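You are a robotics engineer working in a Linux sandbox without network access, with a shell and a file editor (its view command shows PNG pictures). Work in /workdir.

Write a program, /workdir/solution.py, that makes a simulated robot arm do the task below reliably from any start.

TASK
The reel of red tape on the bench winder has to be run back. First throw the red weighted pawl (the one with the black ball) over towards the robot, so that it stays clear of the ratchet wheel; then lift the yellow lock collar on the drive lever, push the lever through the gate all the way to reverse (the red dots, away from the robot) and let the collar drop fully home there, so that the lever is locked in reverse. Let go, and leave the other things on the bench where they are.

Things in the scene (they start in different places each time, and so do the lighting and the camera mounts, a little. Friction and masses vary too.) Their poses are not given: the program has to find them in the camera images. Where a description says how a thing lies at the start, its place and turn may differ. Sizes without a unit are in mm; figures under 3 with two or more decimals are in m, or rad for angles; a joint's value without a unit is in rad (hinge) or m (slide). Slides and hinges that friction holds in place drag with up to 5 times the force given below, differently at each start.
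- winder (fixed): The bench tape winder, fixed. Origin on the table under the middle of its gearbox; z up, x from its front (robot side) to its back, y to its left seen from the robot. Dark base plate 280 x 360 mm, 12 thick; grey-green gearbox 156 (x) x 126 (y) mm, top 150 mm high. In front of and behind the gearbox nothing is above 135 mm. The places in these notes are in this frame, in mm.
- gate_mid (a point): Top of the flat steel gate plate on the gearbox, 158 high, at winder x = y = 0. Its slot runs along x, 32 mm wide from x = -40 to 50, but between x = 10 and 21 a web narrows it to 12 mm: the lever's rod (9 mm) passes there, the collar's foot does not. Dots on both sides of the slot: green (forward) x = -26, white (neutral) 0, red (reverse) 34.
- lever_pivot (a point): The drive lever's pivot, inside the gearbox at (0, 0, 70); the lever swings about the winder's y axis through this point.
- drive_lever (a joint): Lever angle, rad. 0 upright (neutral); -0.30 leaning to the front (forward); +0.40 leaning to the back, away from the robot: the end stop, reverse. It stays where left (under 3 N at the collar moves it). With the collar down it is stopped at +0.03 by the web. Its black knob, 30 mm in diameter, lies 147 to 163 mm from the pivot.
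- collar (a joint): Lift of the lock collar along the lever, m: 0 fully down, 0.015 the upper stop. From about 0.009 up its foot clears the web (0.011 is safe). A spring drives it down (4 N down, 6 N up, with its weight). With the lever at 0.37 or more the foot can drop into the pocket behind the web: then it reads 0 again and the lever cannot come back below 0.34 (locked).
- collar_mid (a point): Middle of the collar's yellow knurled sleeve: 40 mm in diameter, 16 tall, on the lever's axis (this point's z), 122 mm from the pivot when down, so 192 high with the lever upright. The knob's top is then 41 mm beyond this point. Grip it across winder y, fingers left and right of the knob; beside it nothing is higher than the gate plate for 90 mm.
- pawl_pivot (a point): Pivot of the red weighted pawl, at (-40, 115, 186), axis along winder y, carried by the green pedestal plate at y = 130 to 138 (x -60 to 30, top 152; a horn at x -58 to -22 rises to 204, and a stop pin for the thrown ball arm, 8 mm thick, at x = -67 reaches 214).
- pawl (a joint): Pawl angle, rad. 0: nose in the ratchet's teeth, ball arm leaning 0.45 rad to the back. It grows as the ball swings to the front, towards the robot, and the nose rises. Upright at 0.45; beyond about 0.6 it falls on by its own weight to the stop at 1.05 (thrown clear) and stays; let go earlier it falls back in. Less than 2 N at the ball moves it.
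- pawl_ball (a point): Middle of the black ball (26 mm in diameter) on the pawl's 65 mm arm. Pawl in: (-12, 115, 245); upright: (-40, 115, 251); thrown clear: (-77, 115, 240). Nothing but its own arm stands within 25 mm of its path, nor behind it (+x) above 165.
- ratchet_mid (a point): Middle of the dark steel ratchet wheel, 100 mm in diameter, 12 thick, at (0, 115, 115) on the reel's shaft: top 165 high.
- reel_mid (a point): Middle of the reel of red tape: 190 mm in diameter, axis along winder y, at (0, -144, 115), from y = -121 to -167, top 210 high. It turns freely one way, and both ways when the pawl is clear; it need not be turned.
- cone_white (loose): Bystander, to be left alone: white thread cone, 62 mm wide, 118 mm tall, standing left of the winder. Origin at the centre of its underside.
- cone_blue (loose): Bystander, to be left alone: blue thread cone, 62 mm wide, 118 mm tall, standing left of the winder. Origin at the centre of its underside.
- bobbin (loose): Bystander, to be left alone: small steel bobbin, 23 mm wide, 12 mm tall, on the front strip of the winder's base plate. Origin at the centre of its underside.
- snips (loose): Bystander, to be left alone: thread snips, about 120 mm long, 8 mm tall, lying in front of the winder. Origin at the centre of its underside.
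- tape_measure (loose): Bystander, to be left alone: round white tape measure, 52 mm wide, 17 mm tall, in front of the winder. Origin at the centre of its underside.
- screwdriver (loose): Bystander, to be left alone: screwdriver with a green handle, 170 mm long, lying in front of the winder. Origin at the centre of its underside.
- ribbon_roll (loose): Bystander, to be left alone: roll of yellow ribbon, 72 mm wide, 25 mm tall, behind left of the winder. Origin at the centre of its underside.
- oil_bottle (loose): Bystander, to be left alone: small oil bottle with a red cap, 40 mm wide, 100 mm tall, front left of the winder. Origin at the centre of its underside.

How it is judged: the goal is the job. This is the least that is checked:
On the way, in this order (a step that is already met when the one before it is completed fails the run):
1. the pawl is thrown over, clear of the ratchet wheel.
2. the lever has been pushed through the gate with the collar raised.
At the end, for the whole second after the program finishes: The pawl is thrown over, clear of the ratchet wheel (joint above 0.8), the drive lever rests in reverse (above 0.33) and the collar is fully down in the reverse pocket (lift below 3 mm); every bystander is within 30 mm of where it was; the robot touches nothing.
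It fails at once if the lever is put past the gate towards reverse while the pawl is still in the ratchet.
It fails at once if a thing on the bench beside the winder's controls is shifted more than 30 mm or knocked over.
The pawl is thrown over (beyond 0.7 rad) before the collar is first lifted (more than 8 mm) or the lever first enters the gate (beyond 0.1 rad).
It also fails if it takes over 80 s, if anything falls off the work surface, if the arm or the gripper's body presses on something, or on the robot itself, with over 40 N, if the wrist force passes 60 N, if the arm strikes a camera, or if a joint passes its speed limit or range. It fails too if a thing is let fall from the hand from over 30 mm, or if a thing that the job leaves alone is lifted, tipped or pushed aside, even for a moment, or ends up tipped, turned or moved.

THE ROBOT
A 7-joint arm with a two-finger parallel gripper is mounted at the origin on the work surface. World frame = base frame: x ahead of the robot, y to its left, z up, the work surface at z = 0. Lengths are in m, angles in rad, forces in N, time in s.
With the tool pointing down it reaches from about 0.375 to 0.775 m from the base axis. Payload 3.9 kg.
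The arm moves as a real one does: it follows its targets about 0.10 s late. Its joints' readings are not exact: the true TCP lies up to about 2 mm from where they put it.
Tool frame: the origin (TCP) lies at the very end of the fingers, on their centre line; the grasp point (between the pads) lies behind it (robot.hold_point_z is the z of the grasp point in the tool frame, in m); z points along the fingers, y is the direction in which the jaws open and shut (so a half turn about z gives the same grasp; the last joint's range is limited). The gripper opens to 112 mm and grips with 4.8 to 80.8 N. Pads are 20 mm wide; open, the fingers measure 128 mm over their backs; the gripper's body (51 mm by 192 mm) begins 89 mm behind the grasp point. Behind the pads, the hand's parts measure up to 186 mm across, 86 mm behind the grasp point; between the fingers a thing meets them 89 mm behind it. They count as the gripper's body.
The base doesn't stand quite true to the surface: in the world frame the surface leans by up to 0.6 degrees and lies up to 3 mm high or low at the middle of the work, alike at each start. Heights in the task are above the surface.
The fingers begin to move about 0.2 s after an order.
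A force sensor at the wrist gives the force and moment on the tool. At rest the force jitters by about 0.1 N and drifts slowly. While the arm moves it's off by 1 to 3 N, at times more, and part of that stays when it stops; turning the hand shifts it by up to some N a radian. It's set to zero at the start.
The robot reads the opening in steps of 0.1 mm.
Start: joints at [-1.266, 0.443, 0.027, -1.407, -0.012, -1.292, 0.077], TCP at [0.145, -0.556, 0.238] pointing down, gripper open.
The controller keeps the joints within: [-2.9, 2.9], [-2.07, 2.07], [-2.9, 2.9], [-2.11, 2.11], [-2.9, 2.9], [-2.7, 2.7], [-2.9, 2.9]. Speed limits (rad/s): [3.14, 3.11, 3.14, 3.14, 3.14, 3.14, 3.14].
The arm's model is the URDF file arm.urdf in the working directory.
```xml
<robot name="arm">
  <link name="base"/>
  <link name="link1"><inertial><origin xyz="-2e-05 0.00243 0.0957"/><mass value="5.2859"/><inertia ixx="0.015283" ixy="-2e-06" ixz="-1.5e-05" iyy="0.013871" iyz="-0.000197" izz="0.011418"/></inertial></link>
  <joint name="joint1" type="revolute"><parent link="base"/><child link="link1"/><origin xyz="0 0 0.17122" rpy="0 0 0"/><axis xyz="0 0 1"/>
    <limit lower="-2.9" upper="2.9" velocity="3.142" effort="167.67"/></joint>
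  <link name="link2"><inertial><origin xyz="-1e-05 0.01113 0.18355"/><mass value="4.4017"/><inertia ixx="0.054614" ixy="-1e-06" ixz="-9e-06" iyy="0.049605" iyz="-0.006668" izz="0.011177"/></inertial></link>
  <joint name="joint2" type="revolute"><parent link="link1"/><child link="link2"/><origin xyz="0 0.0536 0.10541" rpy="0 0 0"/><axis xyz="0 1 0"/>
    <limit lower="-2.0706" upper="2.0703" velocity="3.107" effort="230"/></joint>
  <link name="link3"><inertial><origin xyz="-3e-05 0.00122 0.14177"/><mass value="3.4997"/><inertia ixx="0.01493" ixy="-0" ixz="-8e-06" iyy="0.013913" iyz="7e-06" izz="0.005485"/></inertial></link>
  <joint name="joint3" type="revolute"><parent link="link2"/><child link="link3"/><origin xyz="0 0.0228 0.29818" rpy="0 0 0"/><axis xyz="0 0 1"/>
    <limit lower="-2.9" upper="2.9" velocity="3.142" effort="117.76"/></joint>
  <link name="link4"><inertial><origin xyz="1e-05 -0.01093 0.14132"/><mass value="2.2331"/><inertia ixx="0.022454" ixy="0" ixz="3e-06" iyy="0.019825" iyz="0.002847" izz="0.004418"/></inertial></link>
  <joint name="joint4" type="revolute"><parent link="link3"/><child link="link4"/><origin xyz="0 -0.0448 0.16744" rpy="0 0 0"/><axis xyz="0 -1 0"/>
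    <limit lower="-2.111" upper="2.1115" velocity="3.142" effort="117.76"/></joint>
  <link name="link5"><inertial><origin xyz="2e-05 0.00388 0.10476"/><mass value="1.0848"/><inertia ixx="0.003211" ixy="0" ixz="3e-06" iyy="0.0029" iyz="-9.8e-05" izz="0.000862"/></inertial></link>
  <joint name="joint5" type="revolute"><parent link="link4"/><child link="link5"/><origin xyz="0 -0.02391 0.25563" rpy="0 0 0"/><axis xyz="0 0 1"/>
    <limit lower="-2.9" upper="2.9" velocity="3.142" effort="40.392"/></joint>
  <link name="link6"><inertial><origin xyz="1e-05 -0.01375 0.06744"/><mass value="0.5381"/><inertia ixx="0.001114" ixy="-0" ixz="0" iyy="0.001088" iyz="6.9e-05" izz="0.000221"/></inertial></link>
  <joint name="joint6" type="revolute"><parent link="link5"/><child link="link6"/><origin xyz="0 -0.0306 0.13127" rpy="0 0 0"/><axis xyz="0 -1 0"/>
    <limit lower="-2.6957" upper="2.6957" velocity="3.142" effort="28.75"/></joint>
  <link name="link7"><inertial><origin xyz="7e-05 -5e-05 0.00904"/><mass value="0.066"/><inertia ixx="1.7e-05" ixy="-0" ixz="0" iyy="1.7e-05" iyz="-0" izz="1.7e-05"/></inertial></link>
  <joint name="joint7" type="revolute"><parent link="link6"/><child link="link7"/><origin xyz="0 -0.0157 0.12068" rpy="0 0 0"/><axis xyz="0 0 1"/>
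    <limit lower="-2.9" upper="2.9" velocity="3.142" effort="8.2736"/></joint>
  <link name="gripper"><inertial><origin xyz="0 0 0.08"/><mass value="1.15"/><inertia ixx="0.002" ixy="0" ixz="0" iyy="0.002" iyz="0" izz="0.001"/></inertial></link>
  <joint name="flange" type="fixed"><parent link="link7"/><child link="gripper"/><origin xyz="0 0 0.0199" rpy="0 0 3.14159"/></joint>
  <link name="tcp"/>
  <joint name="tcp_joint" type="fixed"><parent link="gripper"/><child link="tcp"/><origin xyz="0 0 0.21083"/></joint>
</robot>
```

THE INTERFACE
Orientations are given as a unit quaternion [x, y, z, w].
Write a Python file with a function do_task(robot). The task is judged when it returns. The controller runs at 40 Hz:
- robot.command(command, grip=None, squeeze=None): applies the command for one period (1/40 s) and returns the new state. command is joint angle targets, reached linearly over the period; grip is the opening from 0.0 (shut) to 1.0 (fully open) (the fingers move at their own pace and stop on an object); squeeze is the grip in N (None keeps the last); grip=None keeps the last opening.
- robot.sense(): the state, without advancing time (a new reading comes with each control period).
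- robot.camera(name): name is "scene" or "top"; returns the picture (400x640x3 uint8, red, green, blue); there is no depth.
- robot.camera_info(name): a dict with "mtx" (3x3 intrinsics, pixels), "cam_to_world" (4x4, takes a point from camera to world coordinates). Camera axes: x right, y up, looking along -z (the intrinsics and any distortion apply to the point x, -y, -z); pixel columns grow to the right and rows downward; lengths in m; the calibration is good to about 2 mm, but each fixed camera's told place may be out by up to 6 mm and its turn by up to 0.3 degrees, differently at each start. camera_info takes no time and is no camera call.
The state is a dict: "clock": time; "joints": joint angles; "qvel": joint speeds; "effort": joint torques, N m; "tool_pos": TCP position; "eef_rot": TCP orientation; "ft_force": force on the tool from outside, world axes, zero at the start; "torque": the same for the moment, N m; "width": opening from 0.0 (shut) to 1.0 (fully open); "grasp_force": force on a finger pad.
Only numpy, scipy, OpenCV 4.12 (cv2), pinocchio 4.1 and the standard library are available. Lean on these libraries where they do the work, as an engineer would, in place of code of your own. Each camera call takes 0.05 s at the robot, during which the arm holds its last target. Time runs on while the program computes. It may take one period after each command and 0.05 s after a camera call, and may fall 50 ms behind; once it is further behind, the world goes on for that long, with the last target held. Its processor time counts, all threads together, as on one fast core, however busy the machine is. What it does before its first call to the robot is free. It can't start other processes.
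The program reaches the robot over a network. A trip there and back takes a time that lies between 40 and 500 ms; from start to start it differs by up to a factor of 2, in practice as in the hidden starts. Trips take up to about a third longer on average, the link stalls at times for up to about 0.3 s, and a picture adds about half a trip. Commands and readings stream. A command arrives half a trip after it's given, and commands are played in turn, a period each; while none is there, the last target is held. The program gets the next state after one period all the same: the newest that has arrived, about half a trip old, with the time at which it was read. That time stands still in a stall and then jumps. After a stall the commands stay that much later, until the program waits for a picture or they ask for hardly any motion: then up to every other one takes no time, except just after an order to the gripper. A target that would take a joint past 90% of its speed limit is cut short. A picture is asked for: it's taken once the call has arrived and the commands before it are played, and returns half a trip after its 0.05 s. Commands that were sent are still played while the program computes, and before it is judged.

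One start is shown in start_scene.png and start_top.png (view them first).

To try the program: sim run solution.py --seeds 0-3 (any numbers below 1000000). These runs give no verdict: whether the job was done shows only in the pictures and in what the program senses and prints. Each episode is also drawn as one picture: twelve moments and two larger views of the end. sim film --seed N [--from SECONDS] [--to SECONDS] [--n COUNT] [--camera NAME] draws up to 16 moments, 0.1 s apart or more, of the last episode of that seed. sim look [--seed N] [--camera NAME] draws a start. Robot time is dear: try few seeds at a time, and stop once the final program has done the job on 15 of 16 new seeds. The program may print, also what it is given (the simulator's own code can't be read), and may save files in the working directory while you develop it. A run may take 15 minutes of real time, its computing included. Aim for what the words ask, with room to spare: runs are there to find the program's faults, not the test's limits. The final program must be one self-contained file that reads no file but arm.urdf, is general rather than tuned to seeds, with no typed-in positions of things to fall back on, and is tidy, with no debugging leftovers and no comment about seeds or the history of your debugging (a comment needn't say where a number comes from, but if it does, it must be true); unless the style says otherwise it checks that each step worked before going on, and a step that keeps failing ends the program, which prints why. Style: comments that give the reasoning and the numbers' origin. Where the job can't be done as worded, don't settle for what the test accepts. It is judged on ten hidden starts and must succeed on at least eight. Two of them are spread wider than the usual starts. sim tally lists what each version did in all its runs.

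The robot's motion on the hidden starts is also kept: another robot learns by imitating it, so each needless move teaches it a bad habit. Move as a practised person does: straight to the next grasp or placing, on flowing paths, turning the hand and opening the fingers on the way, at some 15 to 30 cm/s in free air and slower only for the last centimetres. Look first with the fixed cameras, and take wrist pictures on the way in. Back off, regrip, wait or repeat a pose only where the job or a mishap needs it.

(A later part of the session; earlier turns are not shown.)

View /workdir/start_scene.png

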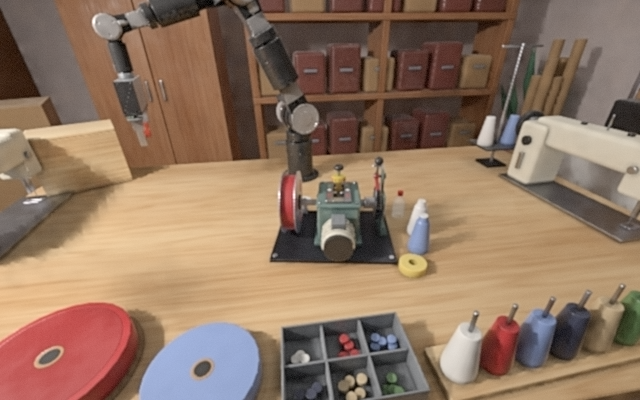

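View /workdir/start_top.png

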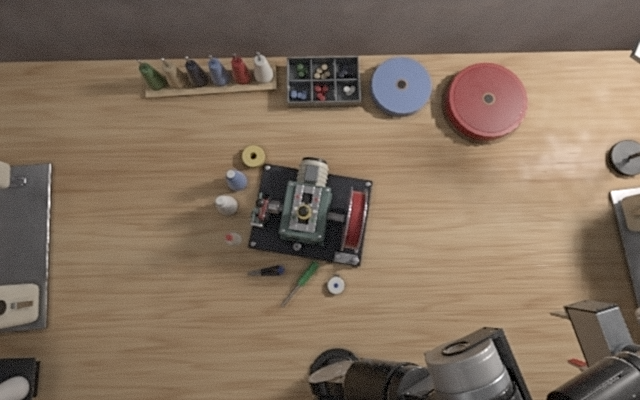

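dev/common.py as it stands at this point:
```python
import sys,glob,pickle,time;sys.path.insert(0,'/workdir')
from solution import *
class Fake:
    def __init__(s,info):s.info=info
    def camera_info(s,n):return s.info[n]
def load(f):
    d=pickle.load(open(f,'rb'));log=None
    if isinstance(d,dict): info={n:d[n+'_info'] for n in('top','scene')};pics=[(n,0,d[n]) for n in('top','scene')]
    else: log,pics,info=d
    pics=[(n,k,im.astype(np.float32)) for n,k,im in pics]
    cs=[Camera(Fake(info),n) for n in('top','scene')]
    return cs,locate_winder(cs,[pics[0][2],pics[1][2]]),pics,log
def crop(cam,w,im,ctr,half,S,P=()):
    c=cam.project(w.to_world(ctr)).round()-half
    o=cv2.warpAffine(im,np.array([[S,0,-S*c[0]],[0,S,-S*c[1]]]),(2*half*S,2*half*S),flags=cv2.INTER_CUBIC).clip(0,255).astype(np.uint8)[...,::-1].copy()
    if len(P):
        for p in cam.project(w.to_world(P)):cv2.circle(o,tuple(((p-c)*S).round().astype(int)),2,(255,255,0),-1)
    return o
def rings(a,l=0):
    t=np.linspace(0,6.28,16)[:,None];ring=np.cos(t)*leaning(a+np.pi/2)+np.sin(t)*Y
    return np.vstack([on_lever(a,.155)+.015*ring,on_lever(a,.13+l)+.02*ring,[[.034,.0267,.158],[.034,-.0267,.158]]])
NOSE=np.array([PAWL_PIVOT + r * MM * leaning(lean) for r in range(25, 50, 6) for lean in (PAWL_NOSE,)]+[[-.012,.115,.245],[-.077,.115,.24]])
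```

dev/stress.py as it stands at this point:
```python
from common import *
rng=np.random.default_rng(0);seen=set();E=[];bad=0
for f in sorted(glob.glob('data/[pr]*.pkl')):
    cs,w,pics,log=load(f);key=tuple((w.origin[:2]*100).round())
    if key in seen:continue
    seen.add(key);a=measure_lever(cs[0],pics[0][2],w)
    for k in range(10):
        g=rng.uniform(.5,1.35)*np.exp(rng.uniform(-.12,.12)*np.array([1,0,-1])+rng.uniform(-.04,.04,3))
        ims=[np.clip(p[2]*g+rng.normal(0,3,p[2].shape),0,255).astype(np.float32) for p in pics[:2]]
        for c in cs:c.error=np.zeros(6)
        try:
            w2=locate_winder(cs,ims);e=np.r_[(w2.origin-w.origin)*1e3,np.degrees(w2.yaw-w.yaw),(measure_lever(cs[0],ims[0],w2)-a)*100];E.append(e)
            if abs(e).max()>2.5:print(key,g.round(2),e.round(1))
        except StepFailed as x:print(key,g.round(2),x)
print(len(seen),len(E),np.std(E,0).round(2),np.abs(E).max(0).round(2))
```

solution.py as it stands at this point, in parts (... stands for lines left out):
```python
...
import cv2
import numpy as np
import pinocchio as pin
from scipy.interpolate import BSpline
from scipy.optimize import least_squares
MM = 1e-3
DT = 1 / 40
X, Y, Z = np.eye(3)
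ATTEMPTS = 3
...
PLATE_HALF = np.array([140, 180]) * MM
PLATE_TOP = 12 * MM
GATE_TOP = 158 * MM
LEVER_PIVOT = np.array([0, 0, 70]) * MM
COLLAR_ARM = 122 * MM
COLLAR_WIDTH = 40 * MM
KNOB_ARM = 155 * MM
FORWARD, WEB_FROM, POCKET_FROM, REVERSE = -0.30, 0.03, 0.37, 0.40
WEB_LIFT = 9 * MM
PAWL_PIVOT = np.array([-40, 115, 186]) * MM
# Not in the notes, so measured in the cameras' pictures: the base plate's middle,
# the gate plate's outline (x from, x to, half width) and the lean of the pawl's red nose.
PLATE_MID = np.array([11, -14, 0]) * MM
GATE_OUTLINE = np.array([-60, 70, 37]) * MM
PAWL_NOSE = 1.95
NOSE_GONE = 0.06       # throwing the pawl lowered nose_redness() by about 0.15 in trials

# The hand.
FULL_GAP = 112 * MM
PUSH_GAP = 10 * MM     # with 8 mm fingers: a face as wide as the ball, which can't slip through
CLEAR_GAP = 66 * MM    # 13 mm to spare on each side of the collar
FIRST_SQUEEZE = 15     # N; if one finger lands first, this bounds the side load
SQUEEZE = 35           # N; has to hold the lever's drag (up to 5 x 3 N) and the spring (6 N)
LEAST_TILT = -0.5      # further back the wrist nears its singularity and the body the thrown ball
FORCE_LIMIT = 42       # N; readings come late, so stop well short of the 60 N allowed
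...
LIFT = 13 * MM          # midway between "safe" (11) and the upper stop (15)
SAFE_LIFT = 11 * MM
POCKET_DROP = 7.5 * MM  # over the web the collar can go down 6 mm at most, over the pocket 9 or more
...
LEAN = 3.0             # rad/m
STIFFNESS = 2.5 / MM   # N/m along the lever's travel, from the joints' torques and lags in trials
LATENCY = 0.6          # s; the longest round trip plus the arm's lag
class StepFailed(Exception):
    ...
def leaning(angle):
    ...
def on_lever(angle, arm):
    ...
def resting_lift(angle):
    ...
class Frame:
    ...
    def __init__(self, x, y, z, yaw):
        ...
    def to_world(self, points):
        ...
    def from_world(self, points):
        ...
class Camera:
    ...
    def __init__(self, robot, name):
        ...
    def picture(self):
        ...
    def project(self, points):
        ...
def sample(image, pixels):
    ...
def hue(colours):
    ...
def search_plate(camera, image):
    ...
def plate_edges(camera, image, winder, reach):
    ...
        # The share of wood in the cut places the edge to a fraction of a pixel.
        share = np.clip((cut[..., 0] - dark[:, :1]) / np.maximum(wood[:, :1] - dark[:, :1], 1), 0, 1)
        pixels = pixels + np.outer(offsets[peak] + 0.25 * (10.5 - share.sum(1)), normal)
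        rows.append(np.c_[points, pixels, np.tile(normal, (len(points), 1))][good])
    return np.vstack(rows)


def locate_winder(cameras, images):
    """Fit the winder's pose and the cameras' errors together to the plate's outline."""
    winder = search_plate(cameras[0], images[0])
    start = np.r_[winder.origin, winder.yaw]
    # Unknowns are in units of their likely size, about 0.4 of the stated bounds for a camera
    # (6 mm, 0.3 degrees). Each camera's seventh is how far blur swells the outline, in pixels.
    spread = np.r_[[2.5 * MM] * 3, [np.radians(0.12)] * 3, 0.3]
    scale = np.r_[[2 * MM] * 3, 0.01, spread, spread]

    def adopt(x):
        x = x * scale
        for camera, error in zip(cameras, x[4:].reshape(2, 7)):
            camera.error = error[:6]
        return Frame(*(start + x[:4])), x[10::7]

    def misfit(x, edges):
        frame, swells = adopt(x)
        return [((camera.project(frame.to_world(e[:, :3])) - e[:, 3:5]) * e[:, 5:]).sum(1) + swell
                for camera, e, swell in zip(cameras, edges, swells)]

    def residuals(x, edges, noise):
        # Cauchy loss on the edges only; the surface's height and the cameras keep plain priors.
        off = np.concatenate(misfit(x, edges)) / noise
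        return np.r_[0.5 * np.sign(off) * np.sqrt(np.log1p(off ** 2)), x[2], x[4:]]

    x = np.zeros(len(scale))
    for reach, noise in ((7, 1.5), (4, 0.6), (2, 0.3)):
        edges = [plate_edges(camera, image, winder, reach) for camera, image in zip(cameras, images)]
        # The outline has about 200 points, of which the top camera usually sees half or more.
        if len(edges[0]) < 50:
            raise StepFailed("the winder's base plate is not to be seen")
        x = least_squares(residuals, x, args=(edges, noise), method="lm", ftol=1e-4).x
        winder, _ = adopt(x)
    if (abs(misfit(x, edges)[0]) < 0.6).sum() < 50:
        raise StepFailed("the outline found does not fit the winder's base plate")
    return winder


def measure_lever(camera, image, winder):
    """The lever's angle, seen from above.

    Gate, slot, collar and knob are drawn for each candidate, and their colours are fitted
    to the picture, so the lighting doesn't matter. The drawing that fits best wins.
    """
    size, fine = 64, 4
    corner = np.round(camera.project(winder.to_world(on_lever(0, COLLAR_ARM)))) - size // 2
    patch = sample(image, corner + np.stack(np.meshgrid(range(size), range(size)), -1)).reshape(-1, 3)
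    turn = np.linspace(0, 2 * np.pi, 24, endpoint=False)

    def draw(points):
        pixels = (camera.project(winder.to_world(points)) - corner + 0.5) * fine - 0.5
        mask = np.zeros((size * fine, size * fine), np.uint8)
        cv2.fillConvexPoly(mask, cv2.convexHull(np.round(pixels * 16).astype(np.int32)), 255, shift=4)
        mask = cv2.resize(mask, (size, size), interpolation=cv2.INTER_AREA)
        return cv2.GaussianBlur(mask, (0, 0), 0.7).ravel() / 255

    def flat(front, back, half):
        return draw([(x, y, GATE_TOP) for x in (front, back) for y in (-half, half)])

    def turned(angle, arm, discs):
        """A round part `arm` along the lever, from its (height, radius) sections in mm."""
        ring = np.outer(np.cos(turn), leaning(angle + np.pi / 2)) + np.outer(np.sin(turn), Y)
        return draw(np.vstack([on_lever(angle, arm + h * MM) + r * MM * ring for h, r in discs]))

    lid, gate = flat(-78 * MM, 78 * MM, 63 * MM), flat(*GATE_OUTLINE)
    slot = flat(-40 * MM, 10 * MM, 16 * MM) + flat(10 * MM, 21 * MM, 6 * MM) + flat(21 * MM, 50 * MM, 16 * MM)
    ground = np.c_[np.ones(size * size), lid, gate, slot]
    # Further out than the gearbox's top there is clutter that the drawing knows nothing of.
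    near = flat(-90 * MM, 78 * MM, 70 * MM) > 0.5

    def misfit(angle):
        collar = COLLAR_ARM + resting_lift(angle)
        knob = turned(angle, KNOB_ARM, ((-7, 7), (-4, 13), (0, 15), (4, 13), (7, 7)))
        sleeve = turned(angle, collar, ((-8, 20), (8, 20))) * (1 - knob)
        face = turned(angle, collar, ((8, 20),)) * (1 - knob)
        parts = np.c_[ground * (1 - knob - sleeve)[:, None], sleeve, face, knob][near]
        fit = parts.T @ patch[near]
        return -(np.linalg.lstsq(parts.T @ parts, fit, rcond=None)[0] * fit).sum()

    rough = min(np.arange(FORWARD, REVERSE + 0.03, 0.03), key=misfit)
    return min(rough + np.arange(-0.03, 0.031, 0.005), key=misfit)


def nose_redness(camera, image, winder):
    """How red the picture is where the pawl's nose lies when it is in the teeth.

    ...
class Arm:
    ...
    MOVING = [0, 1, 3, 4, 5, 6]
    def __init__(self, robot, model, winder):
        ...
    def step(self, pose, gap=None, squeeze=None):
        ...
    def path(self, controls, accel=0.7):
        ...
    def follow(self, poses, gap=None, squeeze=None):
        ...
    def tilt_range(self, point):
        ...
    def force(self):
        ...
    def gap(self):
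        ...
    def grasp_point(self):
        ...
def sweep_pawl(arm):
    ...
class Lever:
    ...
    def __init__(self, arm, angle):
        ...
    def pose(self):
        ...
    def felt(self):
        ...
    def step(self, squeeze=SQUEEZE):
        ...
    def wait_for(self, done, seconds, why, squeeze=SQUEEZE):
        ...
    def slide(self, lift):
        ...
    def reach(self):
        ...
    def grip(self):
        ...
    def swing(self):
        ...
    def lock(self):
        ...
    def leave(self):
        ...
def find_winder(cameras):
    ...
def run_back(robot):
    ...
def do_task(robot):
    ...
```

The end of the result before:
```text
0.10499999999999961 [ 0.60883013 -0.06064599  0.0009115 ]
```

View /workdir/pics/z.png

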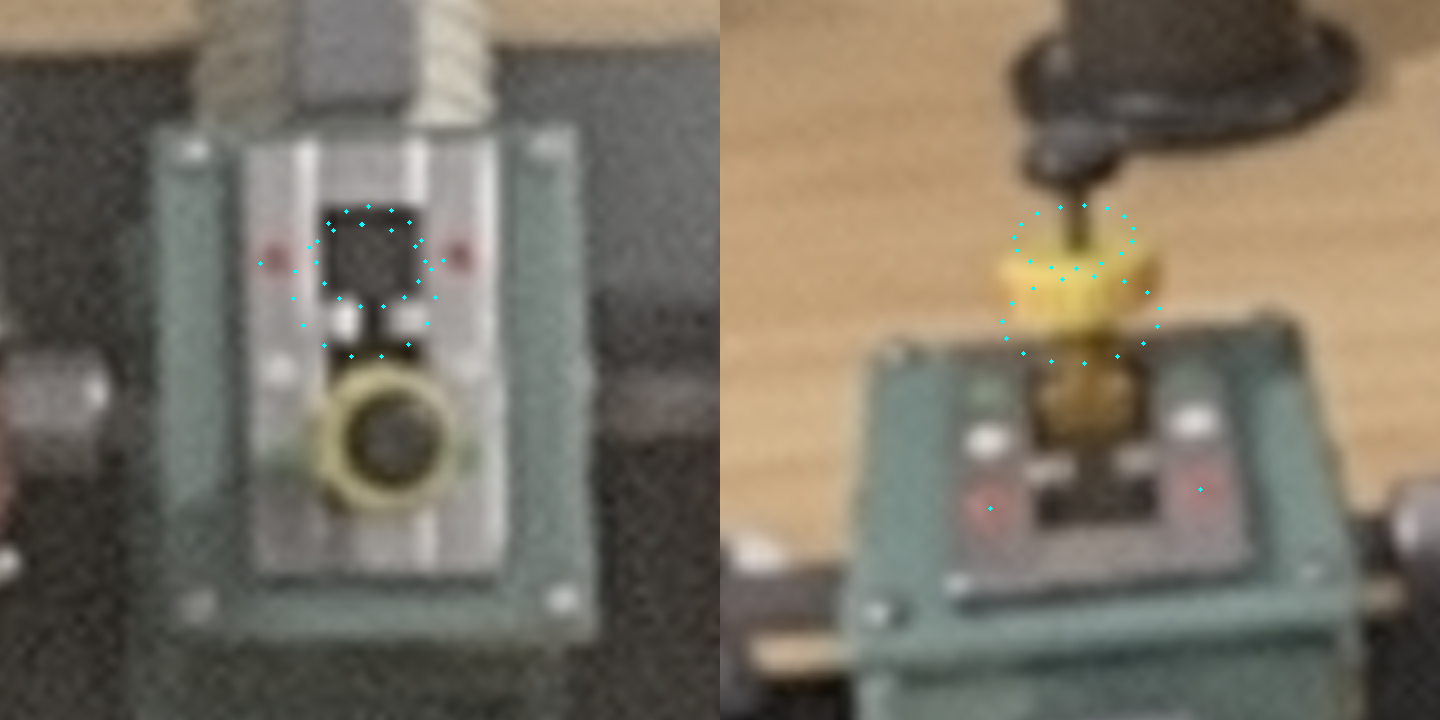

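```bash
cd /workdir; python - <<'E'
import sys;sys.path.insert(0,'dev')
from common import *
cs,w,pics,log=load(sorted(glob.glob('data/p*.pkl'))[-1]);T=[];print([c.error*1e3 for c in cs])
for c,p in zip(cs,pics):
    P=np.array([[.011+a*.14,-.014+b*.18,.012] for a in(1,-1) for b in(1,-1)])
    im=crop(c,w,p[2],[0,0,.08],85,5,P);o=c.project(w.to_world([0,0,.08])).round()-85
    for e in plate_edges(c,p[2],w,2):cv2.circle(im,tuple(((e[3:5]-o)*5).round().astype(int)),1,(0,255,0),-1)
    T.append(im)
cv2.imwrite('pics/z.png',np.hstack(T))
E
```

View /workdir/pics/z.png

```text
[array([-0.33021864,  1.46313421, -0.23216509,  1.59772843,  0.36380375,
       -0.12152659]), array([ 0.33020917, -1.46312041, -1.19206889, -0.06926051, -0.12083335,
        1.10105083])]
```

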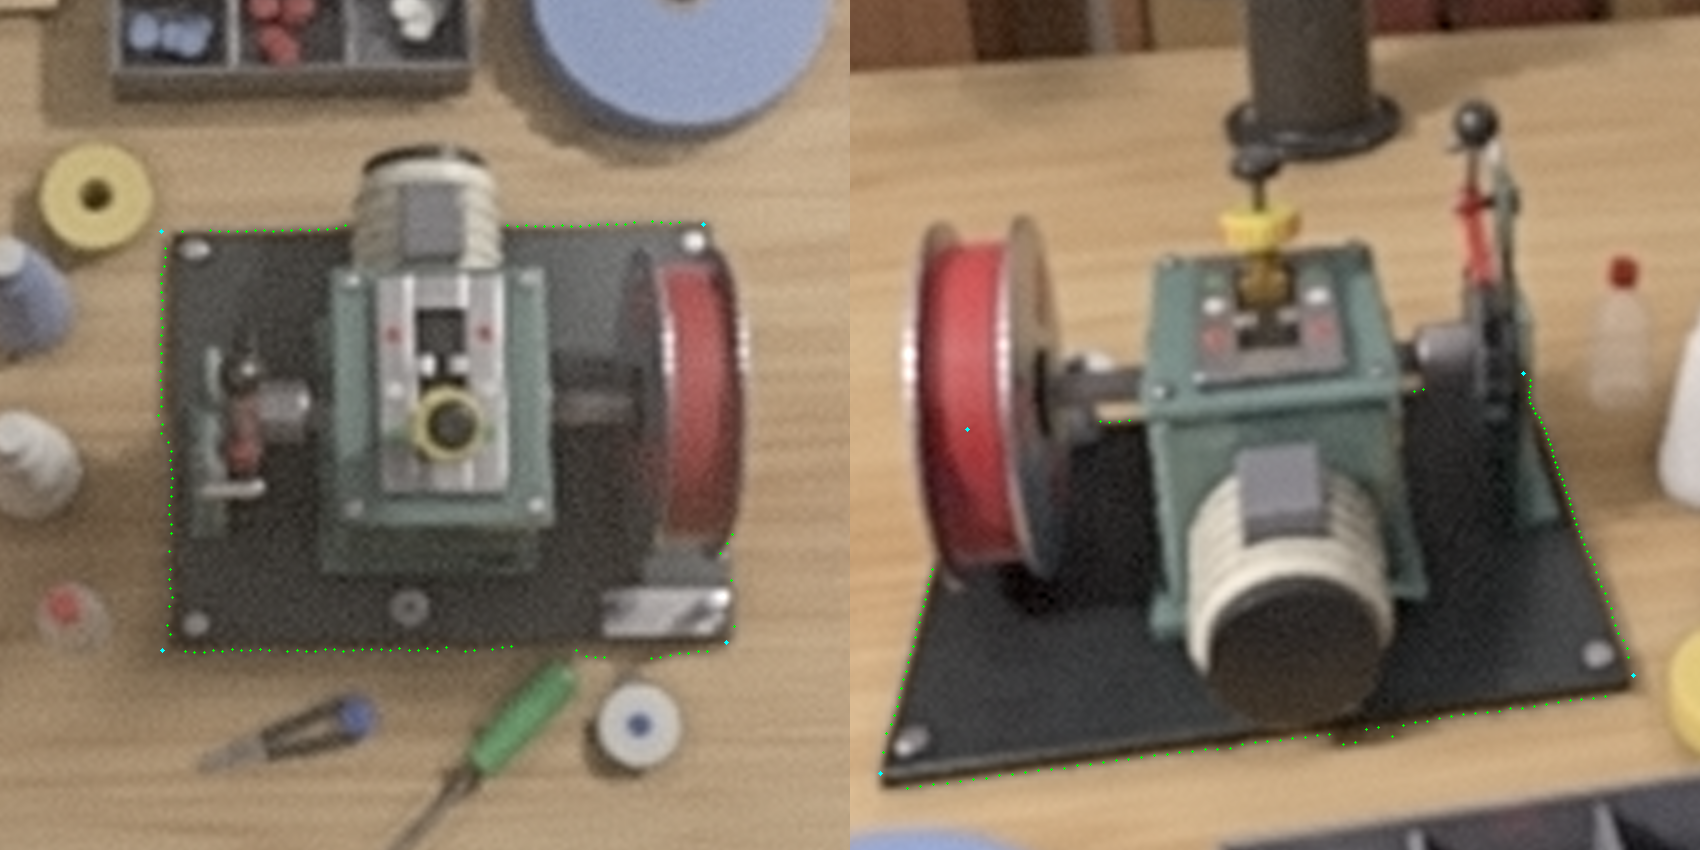

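```bash
cd /workdir; python - <<'E'
s=open('solution.py').read()
def rep(a,b):
    global s
    assert s.count(a)==1,a
    s=s.replace(a,b)
rep('''# Not in the notes, so measured in the cameras' pictures: the base plate's middle,
# the gate plate's outline (x from, x to, half width) and the lean of the pawl's red nose.
''','''# Not in the notes, so measured in the cameras' pictures: the red dots' y, the base plate's middle,
# the gate plate's outline (x from, x to, half width) and the lean of the pawl's red nose.
RED_DOTS = np.array([[34, 26.7, 158], [34, -26.7, 158]]) * MM
''')
rep('''def locate_winder(cameras, images):
    """Fit the winder's pose and the cameras' errors together to the plate's outline."""
''','''def gate_dots(camera, image, winder):
    """The red dots on the gate, as rows like those of plate_edges(): one across and one down for each.

    A shadow can drag a whole side of the plate's outline by a pixel or two. It can't move
    a dot, and the dots are next to the lever, so each counts as much as half a side.
    """
    window = np.stack(np.meshgrid(np.arange(-4, 5), np.arange(-4, 5)), -1)
    rows = np.empty((0, 7))
    for dot in RED_DOTS:
        pixels = np.round(camera.project(winder.to_world(dot))) + window
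        red = cv2.GaussianBlur(sample(image, pixels) @ np.float32([1, -1, 0]), (0, 0), 0.7)
        red -= np.median(red)
        # A dot that is hidden or lost in glare is left out, as is red that runs off the window.
        weight = np.maximum(red - red.max() / 2, 0)
        if red.max() > 8 and weight[1:-1, 1:-1].sum() > 0.9 * weight.sum():
            found = np.tensordot(weight, pixels, 2) / weight.sum()
            rows = np.vstack([rows] + [np.r_[dot, found, normal] for normal in np.eye(2)] * 25)
    return rows


def locate_winder(cameras, images):
    """Fit the winder's pose and the cameras' errors together to the plate's outline and the gate's dots."""
''')
a=s.index("    def misfit(x, edges)");b=s.index("def measure_lever")
s=s[:a]+'''    def misfit(x, marks):
        frame, swells = adopt(x)
        return [((camera.project(frame.to_world(m[:, :3])) - m[:, 3:5]) * m[:, 5:]).sum(1)
                + swell * (m[:, 2] <= PLATE_TOP) for camera, m, swell in zip(cameras, marks, swells)]

    def residuals(x, marks, noise):
        # Cauchy loss on the marks only; the surface's height and the cameras keep plain priors.
        off = np.concatenate(misfit(x, marks)) / noise
        return np.r_[0.5 * np.sign(off) * np.sqrt(np.log1p(off ** 2)), x[2], x[4:]]

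    x = np.zeros(len(scale))
    for reach, noise in ((7, 1.5), (4, 0.8), (2, 0.4)):
        marks = [np.vstack([plate_edges(camera, image, winder, reach), gate_dots(camera, image, winder)])
                 for camera, image in zip(cameras, images)]
        # The outline has about 200 points, of which the top camera usually sees half or more.
        if len(marks[0]) < 50:
            raise StepFailed("the winder is not to be seen")
        x = least_squares(residuals, x, args=(marks, noise), method="lm", ftol=1e-4).x
        winder, _ = adopt(x)
    if (abs(misfit(x, marks)[0]) < 0.6).sum() < 50:
        raise StepFailed("what was found does not fit the winder")
    return winder


'''+s[b:]
rep('''    """The lever's angle, seen from above.
''','''    """The lever's angle at the start, seen from above: with the collar down it is in front of the web.
''')
rep('''    turn = np.linspace(0, 2 * np.pi, 24''','''    # Yellowness as a fourth channel tells the knob inside its collar from the equally dark slot.
    patch = np.c_[patch, patch @ [1.5, 1.5, -3]]
    turn = np.linspace(0, 2 * np.pi, 24''')
rep("        collar = COLLAR_ARM + resting_lift(angle)\n","")
rep("turned(angle, collar, ((-8","turned(angle, COLLAR_ARM, ((-8");rep("turned(angle, collar, ((8","turned(angle, COLLAR_ARM, ((8")
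rep('''    rough = min(np.arange(FORWARD, REVERSE + 0.03, 0.03), key=misfit)
    return min(rough + np.arange(-0.03, 0.031, 0.005), key=misfit)''','''    return min(np.arange(FORWARD, WEB_FROM, 0.005), key=misfit)''')
rep("by about 0.15 in trials","by more than 0.1 in trials")
open('solution.py','w').write(s)
E
python dev/stress.py; python - <<'E'
import sys;sys.path.insert(0,'dev')
from common import *
import solution as S
seen=set();np.set_printoptions(suppress=True,precision=1,linewidth=200);T=[]
for f in sorted(glob.glob('data/[pr]*.pkl')):
    t=time.process_time();cs,w,pics,log=load(f);key=tuple((w.origin[:2]*50).round())
    if key in seen:continue
    a=measure_lever(cs[0],pics[0][2],w);t=time.process_time()-t
    S.WEB_FROM=.4;a2=measure_lever(cs[0],pics[0][2],w);S.WEB_FROM=.03
    D=[gate_dots(c,p[2],w)[::50] for c,p in zip(cs,pics)]
    seen.add(key);print((w.origin*1e3).round(1),f'{a:.3f} {a2:.3f} {t:.2f}s',[(c.project(w.to_world(d[:,:3]))-d[:,3:5]).ravel() for c,d in zip(cs,D)])
    T.append(crop(cs[0],w,pics[0][2],[-.005,0,.18],21,8,rings(a)))
T+=[0*T[0]]*(15-len(T));cv2.imwrite('pics/z.png',np.vstack([np.hstack(T[i:i+5]) for i in(0,5,10)]))
E
```

View /workdir/pics/z.png

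```text
(np.float64(61.0), np.float64(14.0)) [1.39 1.29 1.15] [-4.8  2.   1.6  0.   0. ]
(np.float64(52.0), np.float64(3.0)) [0.71 0.65 0.58] [-2.9 -0.3 -0.9 -0.   1. ]
(np.float64(55.0), np.float64(14.0)) [0.58 0.56 0.54] [ 3.7 -0.3  1.9  0.2 -1.5]
(np.float64(52.0), np.float64(20.0)) [0.91 0.8  0.7 ] [-0.5 -2.8 -0.8 -0.1  0.5]
14 140 [0.99 0.71 0.46 0.05 0.4 ] [4.78 2.84 1.87 0.21 1.5 ]
[575.3  17.3   3.1] -0.070 -0.070 0.30s [array([-0.2,  0.2, -0.1,  0.2]), array([ 0.2,  0.2,  0. , -0.1])]
[ 540.2 -144.    -0.2] -0.260 -0.260 0.21s [array([-0. ,  0.1,  0. ,  0.1]), array([ 0.1, -0. , -0.2,  0.1])]
[616.3  67.8   1.1] -0.125 -0.125 0.30s [array([-0.2,  0. ,  0. ,  0.1]), array([ 0.1,  0.2, -0. ,  0. ])]
[ 570.1 -108.8    0.1] -0.285 -0.285 0.31s [array([-0.1,  0. , -0. ,  0.2]), array([ 0.2,  0.4, -0.2, -0.2])]
[614.5 139.3  -0.7] -0.200 -0.200 0.31s [array([ 0. , -0. ,  0.1, -0.1]), array([ 0.1, -0. , -0.1,  0.3])]
[520.1  29.7  -0.1] -0.030 -0.030 0.31s [array([-0.1,  0.1,  0.1,  0.2]), array([ 0.1, -0.1, -0.4, -0.1])]
[553.7 138.2  -0.4] -0.240 -0.240 0.20s [array([ 0. , -0.1,  0. , -0.2]), array([-0.1, -0.2, -0.2,  0.7])]
[625.   12.3   0.6] -0.190 -0.190 0.20s [array([-0. , -0. , -0. ,  0.2]), array([-0., -0.,  0.,  0.])]
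[610.4 -62.7   1.5] -0.230 -0.230 0.20s [array([-0.2,  0.1,  0.1,  0.1]), array([ 0.1, -0.1, -0.1,  0.1])]
[ 569.9 -108.8    0.1] -0.285 -0.285 0.22s [array([-0. ,  0. , -0.1,  0.2]), array([ 0.2,  0.5, -0.2, -0.2])]
[557.5  82.8  -0.6] -0.060 -0.060 0.21s [array([ 0. , -0.1, -0. ,  0. ]), array([ 0.1, -0.1, -0.4,  0.3])]
[515.1  -9.2   2.1] -0.150 -0.150 0.22s [array([-0.2,  0.1, -0.1,  0.1]), array([ 0.4,  0.3, -0.1, -0.1])]
[524.3 199.7   1.1] -0.205 -0.205 0.21s [array([ 0.1, -0. ,  0.1,  0. ]), array([-0.1, -0.2, -0.1,  0.5])]
[558.2  -2.1   0.2] -0.115 -0.115 0.26s [array([-0.1,  0. ,  0.1,  0.1]), array([ 0.1,  0. , -0.4, -0. ])]
```

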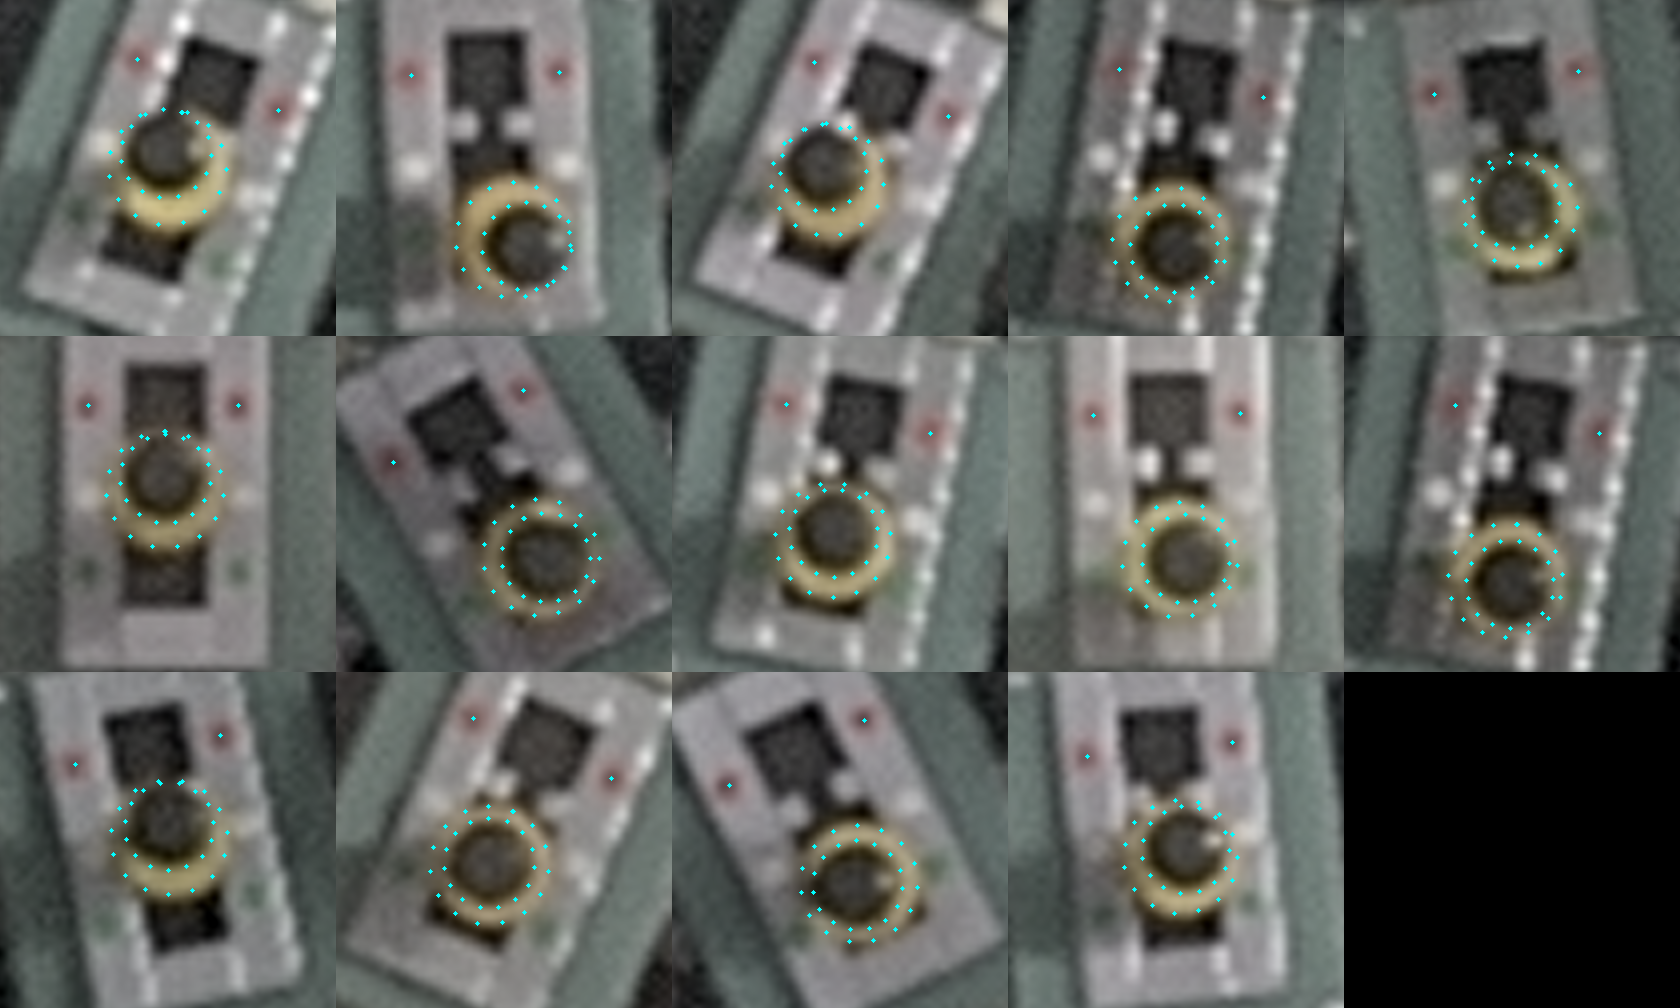

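```bash
cd /workdir; sim run solution.py --seeds 100,200-207 | grep -v printed
```

```text
seed 100: ran (13.35 s, 0.08 s of it while the program computed)
  peaks (forces smoothed over 0.04 s; joint_speed as a share of its limit): {'wrist_N': 16.05, 'joint_speed': 0.34}
    Winder at [610. -63.   2.] mm, turned -0.01 rad; lever at -0.230 rad.
    Pawl seen thrown: redness at the teeth down by 0.19.
    Done: let go with the lever felt at 0.409 rad and the collar at 1.9 mm.
seed 200: ran (12.6 s, 0.07 s of it while the program computed)
  peaks (forces smoothed over 0.04 s; joint_speed as a share of its limit): {'wrist_N': 11.27, 'joint_speed': 0.27}
    Winder at [528.  30.   1.] mm, turned 0.05 rad; lever at -0.135 rad.
    Pawl seen thrown: redness at the teeth down by 0.13.
    Done: let go with the lever felt at 0.401 rad and the collar at 1.4 mm.
seed 201: ran (13.36 s, 0.05 s of it while the program computed)
  peaks (forces smoothed over 0.04 s; joint_speed as a share of its limit): {'wrist_N': 12.34, 'joint_speed': 0.26}
    Winder at [538.  -6.   1.] mm, turned 0.33 rad; lever at -0.220 rad.
    Pawl seen thrown: redness at the teeth down by 0.15.
    Done: let go with the lever felt at 0.401 rad and the collar at 0.3 mm.
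seed 202: ran (12.46 s, 0.09 s of it while the program computed)
  peaks (forces smoothed over 0.04 s; joint_speed as a share of its limit): {'wrist_N': 10.94, 'joint_speed': 0.24}
    Winder at [522. -37.  -1.] mm, turned 0.34 rad; lever at -0.095 rad.
    Pawl seen thrown: redness at the teeth down by 0.18.
    Done: let go with the lever felt at 0.394 rad and the collar at 1.0 mm.
seed 203: ran (13.27 s, 0.06 s of it while the program computed)
  peaks (forces smoothed over 0.04 s; joint_speed as a share of its limit): {'wrist_N': 8.63, 'joint_speed': 0.32}
    Winder at [585.  82.   0.] mm, turned 0.20 rad; lever at -0.145 rad.
    Pawl seen thrown: redness at the teeth down by 0.24.
    Done: let go with the lever felt at 0.402 rad and the collar at 0.3 mm.
seed 204: ran (12.17 s, 0.07 s of it while the program computed)
  peaks (forces smoothed over 0.04 s; joint_speed as a share of its limit): {'wrist_N': 16.94, 'joint_speed': 0.27}
    Winder at [547. -34.  -0.] mm, turned 0.24 rad; lever at -0.095 rad.
    Pawl seen thrown: redness at the teeth down by 0.18.
    Done: let go with the lever felt at 0.397 rad and the collar at 0.5 mm.
seed 205: ran (12.76 s, 0.06 s of it while the program computed)
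  peaks (forces smoothed over 0.04 s; joint_speed as a share of its limit): {'wrist_N': 8.12, 'joint_speed': 0.27}
    Winder at [560. -98.   2.] mm, turned 0.25 rad; lever at -0.150 rad.
    Pawl seen thrown: redness at the teeth down by 0.16.
    Done: let go with the lever felt at 0.403 rad and the collar at 1.4 mm.
seed 206: ran (12.87 s, 0.1 s of it while the program computed)
  peaks (forces smoothed over 0.04 s; joint_speed as a share of its limit): {'wrist_N': 10.24, 'joint_speed': 0.29}
    Winder at [549.   2.  -0.] mm, turned -0.12 rad; lever at -0.115 rad.
    Pawl seen thrown: redness at the teeth down by 0.15.
    Done: let go with the lever felt at 0.397 rad and the collar at 2.2 mm.
seed 207: ran (12.44 s, 0.06 s of it while the program computed)
  peaks (forces smoothed over 0.04 s; joint_speed as a share of its limit): {'wrist_N': 10.1, 'joint_speed': 0.31}
    Winder at [597. -49.   1.] mm, turned 0.11 rad; lever at -0.135 rad.
    Pawl seen thrown: redness at the teeth down by 0.20.
    Done: let go with the lever felt at 0.399 rad and the collar at 3.5 mm.
seed 100 drawn, picture: /workdir/pics/film_44_100.png
seed 200 drawn, picture: /workdir/pics/film_44_200.png
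seed 201 drawn, picture: /workdir/pics/film_44_201.png
seed 202 drawn, picture: /workdir/pics/film_44_202.png
seed 203 drawn, picture: /workdir/pics/film_44_203.png
seed 204 drawn, picture: /workdir/pics/film_44_204.png
seed 205 drawn, picture: /workdir/pics/film_44_205.png
seed 206 drawn, picture: /workdir/pics/film_44_206.png
seed 207 drawn, picture: /workdir/pics/film_44_207.png
9 run
```

```bash
cd /workdir; sim run solution.py --seeds 208-215 | grep -v -e printed -e drawn; sim tally; python - <<'E'
import cv2,glob,numpy as np
T=[]
for s in range(200,216):
    im=cv2.imread(sorted(glob.glob(f'pics/film_*_{s}.png'))[-1])[675:,600:]
    T.append(cv2.resize(im[165:315,200:420],None,fx=2.2,fy=2.2,interpolation=cv2.INTER_CUBIC))
cv2.imwrite('pics/z.png',np.vstack([np.hstack(T[i:i+4]) for i in range(0,16,4)]))
E
sim film --seed 215 --from 4 --to 12 --n 16
```

View /workdir/pics/z.png

```text
seed 208: ran (13.61 s, 0.07 s of it while the program computed)
  peaks (forces smoothed over 0.04 s; joint_speed as a share of its limit): {'wrist_N': 8.89, 'joint_speed': 0.32}
    Winder at [590. 113.   1.] mm, turned 0.31 rad; lever at -0.040 rad.
    Pawl seen thrown: redness at the teeth down by 0.15.
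    Done: let go with the lever felt at 0.404 rad and the collar at 1.6 mm.
seed 209: ran (12.17 s, 0.1 s of it while the program computed)
  peaks (forces smoothed over 0.04 s; joint_speed as a share of its limit): {'wrist_N': 10.71, 'joint_speed': 0.32}
    Winder at [573. -76.   1.] mm, turned -0.21 rad; lever at -0.055 rad.
    Pawl seen thrown: redness at the teeth down by 0.15.
    Done: let go with the lever felt at 0.407 rad and the collar at 1.8 mm.
seed 210: ran (12.94 s, 0.09 s of it while the program computed)
  peaks (forces smoothed over 0.04 s; joint_speed as a share of its limit): {'wrist_N': 22.4, 'joint_speed': 0.3}
    Winder at [564. -11.   0.] mm, turned 0.05 rad; lever at -0.055 rad.
    Pawl seen thrown: redness at the teeth down by 0.18.
    Done: let go with the lever felt at 0.397 rad and the collar at 2.1 mm.
seed 211: ran (12.04 s, 0.06 s of it while the program computed)
  peaks (forces smoothed over 0.04 s; joint_speed as a share of its limit): {'wrist_N': 22.6, 'joint_speed': 0.28}
    Winder at [ 512. -161.   -0.] mm, turned -0.21 rad; lever at -0.195 rad.
    Pawl seen thrown: redness at the teeth down by 0.15.
    Done: let go with the lever felt at 0.401 rad and the collar at 4.1 mm.
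seed 212: ran (13.24 s, 0.09 s of it while the program computed)
  peaks (forces smoothed over 0.04 s; joint_speed as a share of its limit): {'wrist_N': 14.69, 'joint_speed': 0.34}
    Winder at [612. -18.   1.] mm, turned 0.11 rad; lever at -0.240 rad.
    Pawl seen thrown: redness at the teeth down by 0.15.
    Done: let go with the lever felt at 0.400 rad and the collar at 1.4 mm.
seed 213: ran (12.4 s, 0.06 s of it while the program computed)
  peaks (forces smoothed over 0.04 s; joint_speed as a share of its limit): {'wrist_N': 9.23, 'joint_speed': 0.3}
    Winder at [559.  70.  -1.] mm, turned -0.07 rad; lever at -0.070 rad.
    Pawl seen thrown: redness at the teeth down by 0.11.
    Done: let go with the lever felt at 0.402 rad and the collar at 1.4 mm.
seed 214: ran (13.5 s, 0.07 s of it while the program computed)
  peaks (forces smoothed over 0.04 s; joint_speed as a share of its limit): {'wrist_N': 15.02, 'joint_speed': 0.39}
    Winder at [639.  54.  -0.] mm, turned 0.06 rad; lever at -0.165 rad.
    Pawl seen thrown: redness at the teeth down by 0.19.
    Done: let go with the lever felt at 0.392 rad and the collar at 2.4 mm.
seed 215: ran (11.87 s, 0.07 s of it while the program computed)
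  peaks (forces smoothed over 0.04 s; joint_speed as a share of its limit): {'wrist_N': 16.07, 'joint_speed': 0.3}
    Winder at [ 530. -214.   -0.] mm, turned -0.17 rad; lever at -0.150 rad.
    Pawl seen thrown: redness at the teeth down by 0.14.
    Done: let go with the lever felt at 0.396 rad and the collar at 0.5 mm.
8 run
version 1, dev/probe.py: 9 runs, on seeds 0-7,100; peak wrist force 0 N, highest fall 0 mm, largest shift of a thing to be left alone 0 mm
version 2, dev/log.py: 16 runs, on seeds 0-8,20-23; peak wrist force 25 N, highest fall 0 mm, largest shift of a thing to be left alone 0 mm
version 3, dev/fault.py: 1 runs, on seeds 20; peak wrist force 22 N, highest fall 0 mm, largest shift of a thing to be left alone 0 mm
version 4, dev/fault.py: 1 runs, on seeds 21; peak wrist force 54 N, highest fall 0 mm, largest shift of a thing to be left alone 0 mm
version 5, solution.py: 8 runs, on seeds 100-107; peak wrist force 24 N, highest fall 0 mm, largest shift of a thing to be left alone 0 mm
version 6, solution.py as it stands: 17 runs, on seeds 100,200-215; peak wrist force 23 N, highest fall 0 mm, largest shift of a thing to be left alone 0 mm
picture: /workdir/pics/part_1_215.png
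```

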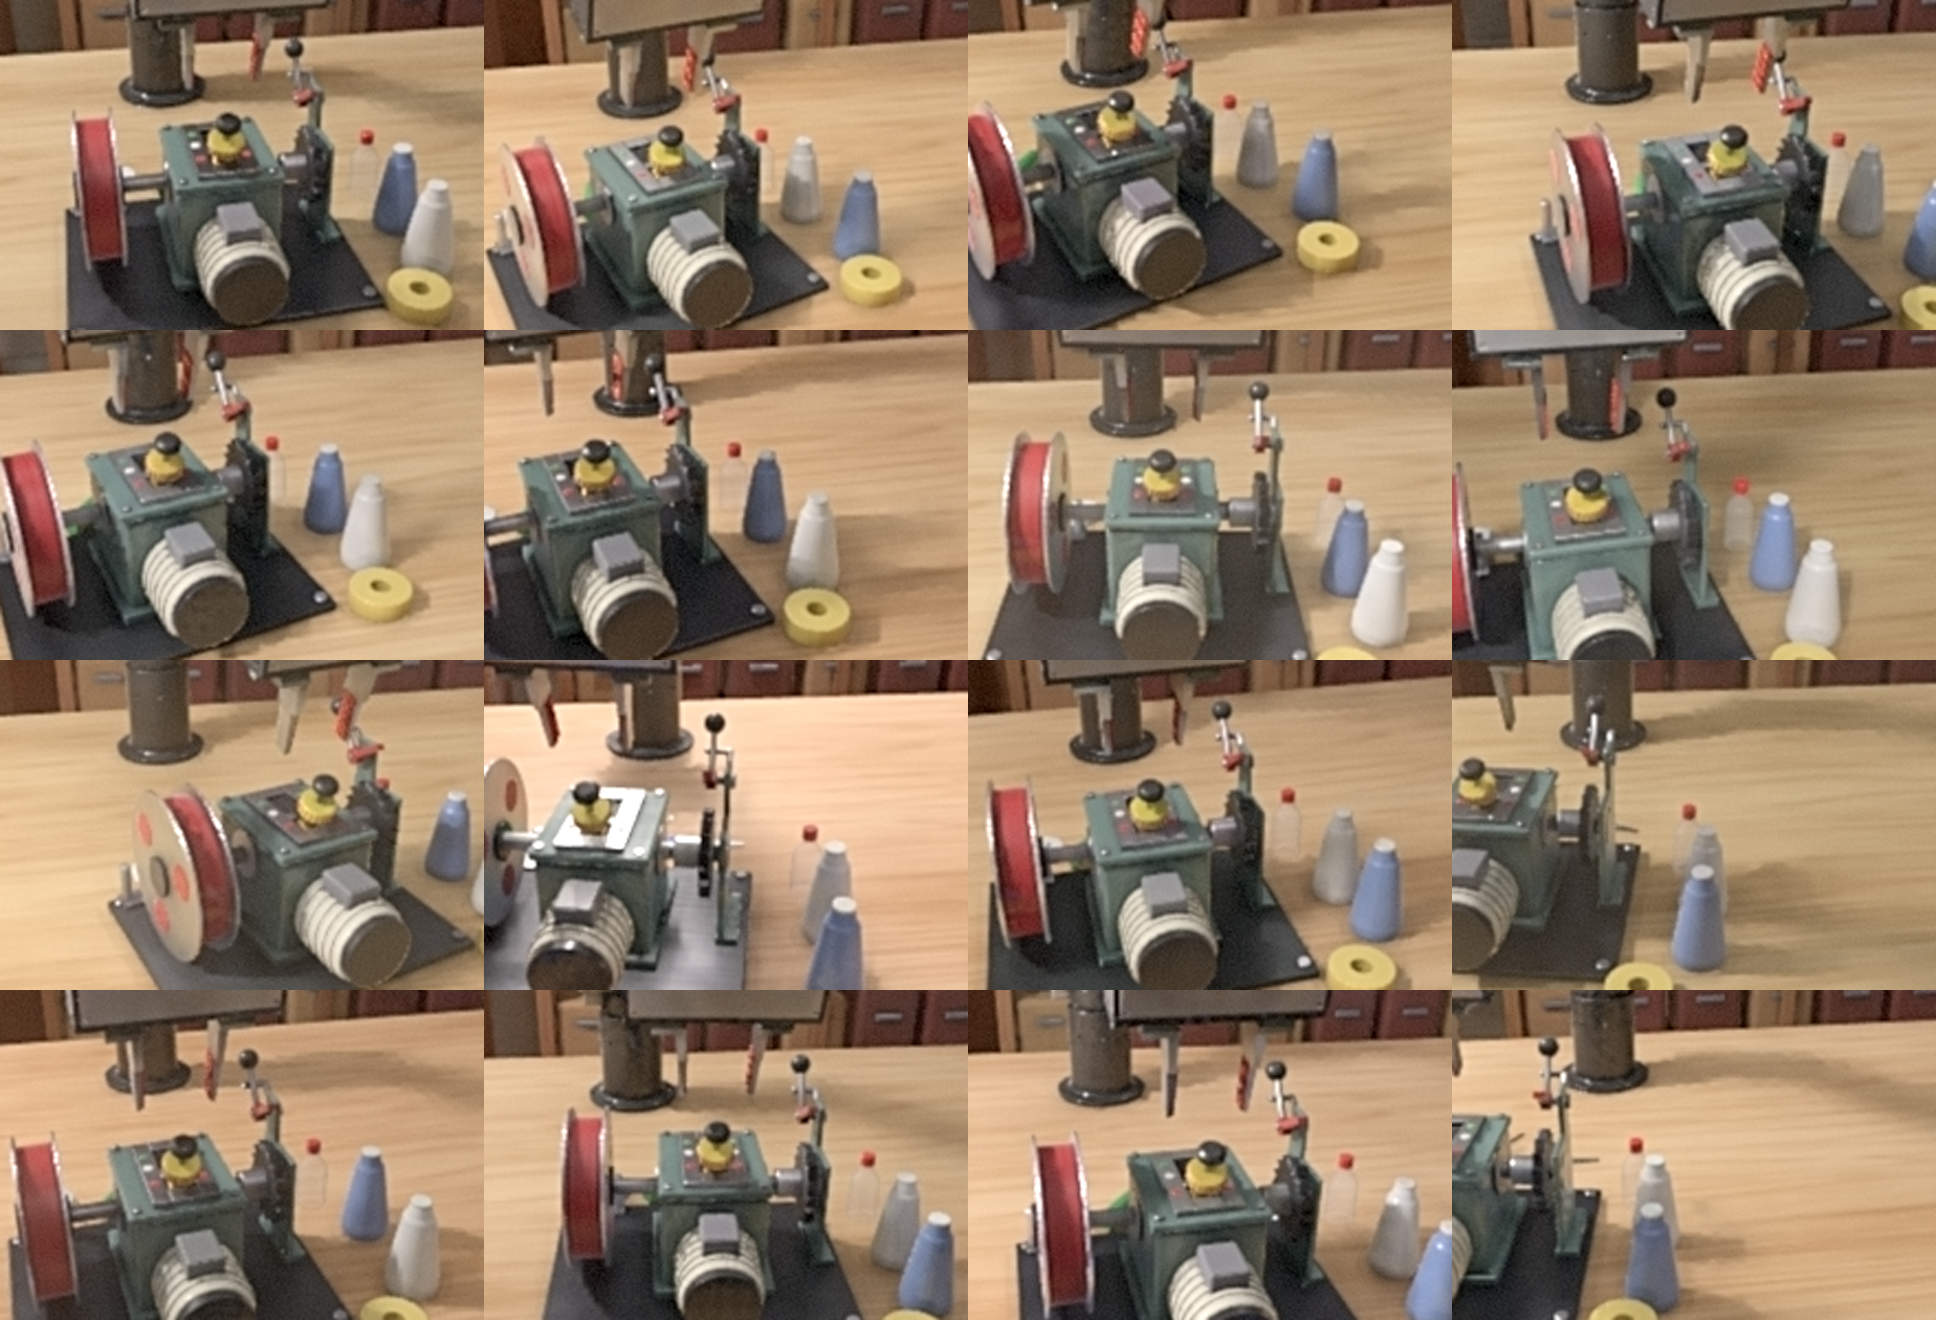

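View /workdir/pics/part_1_215.png

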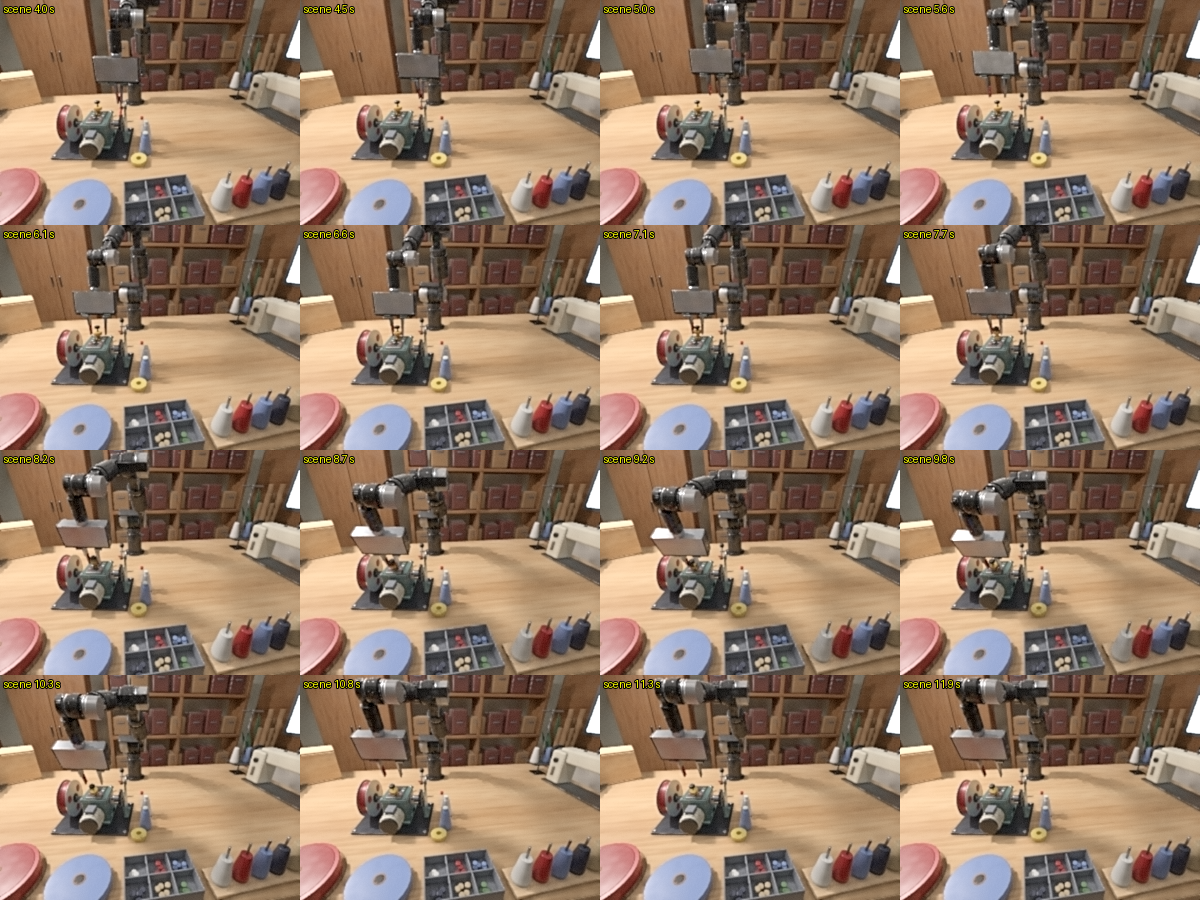

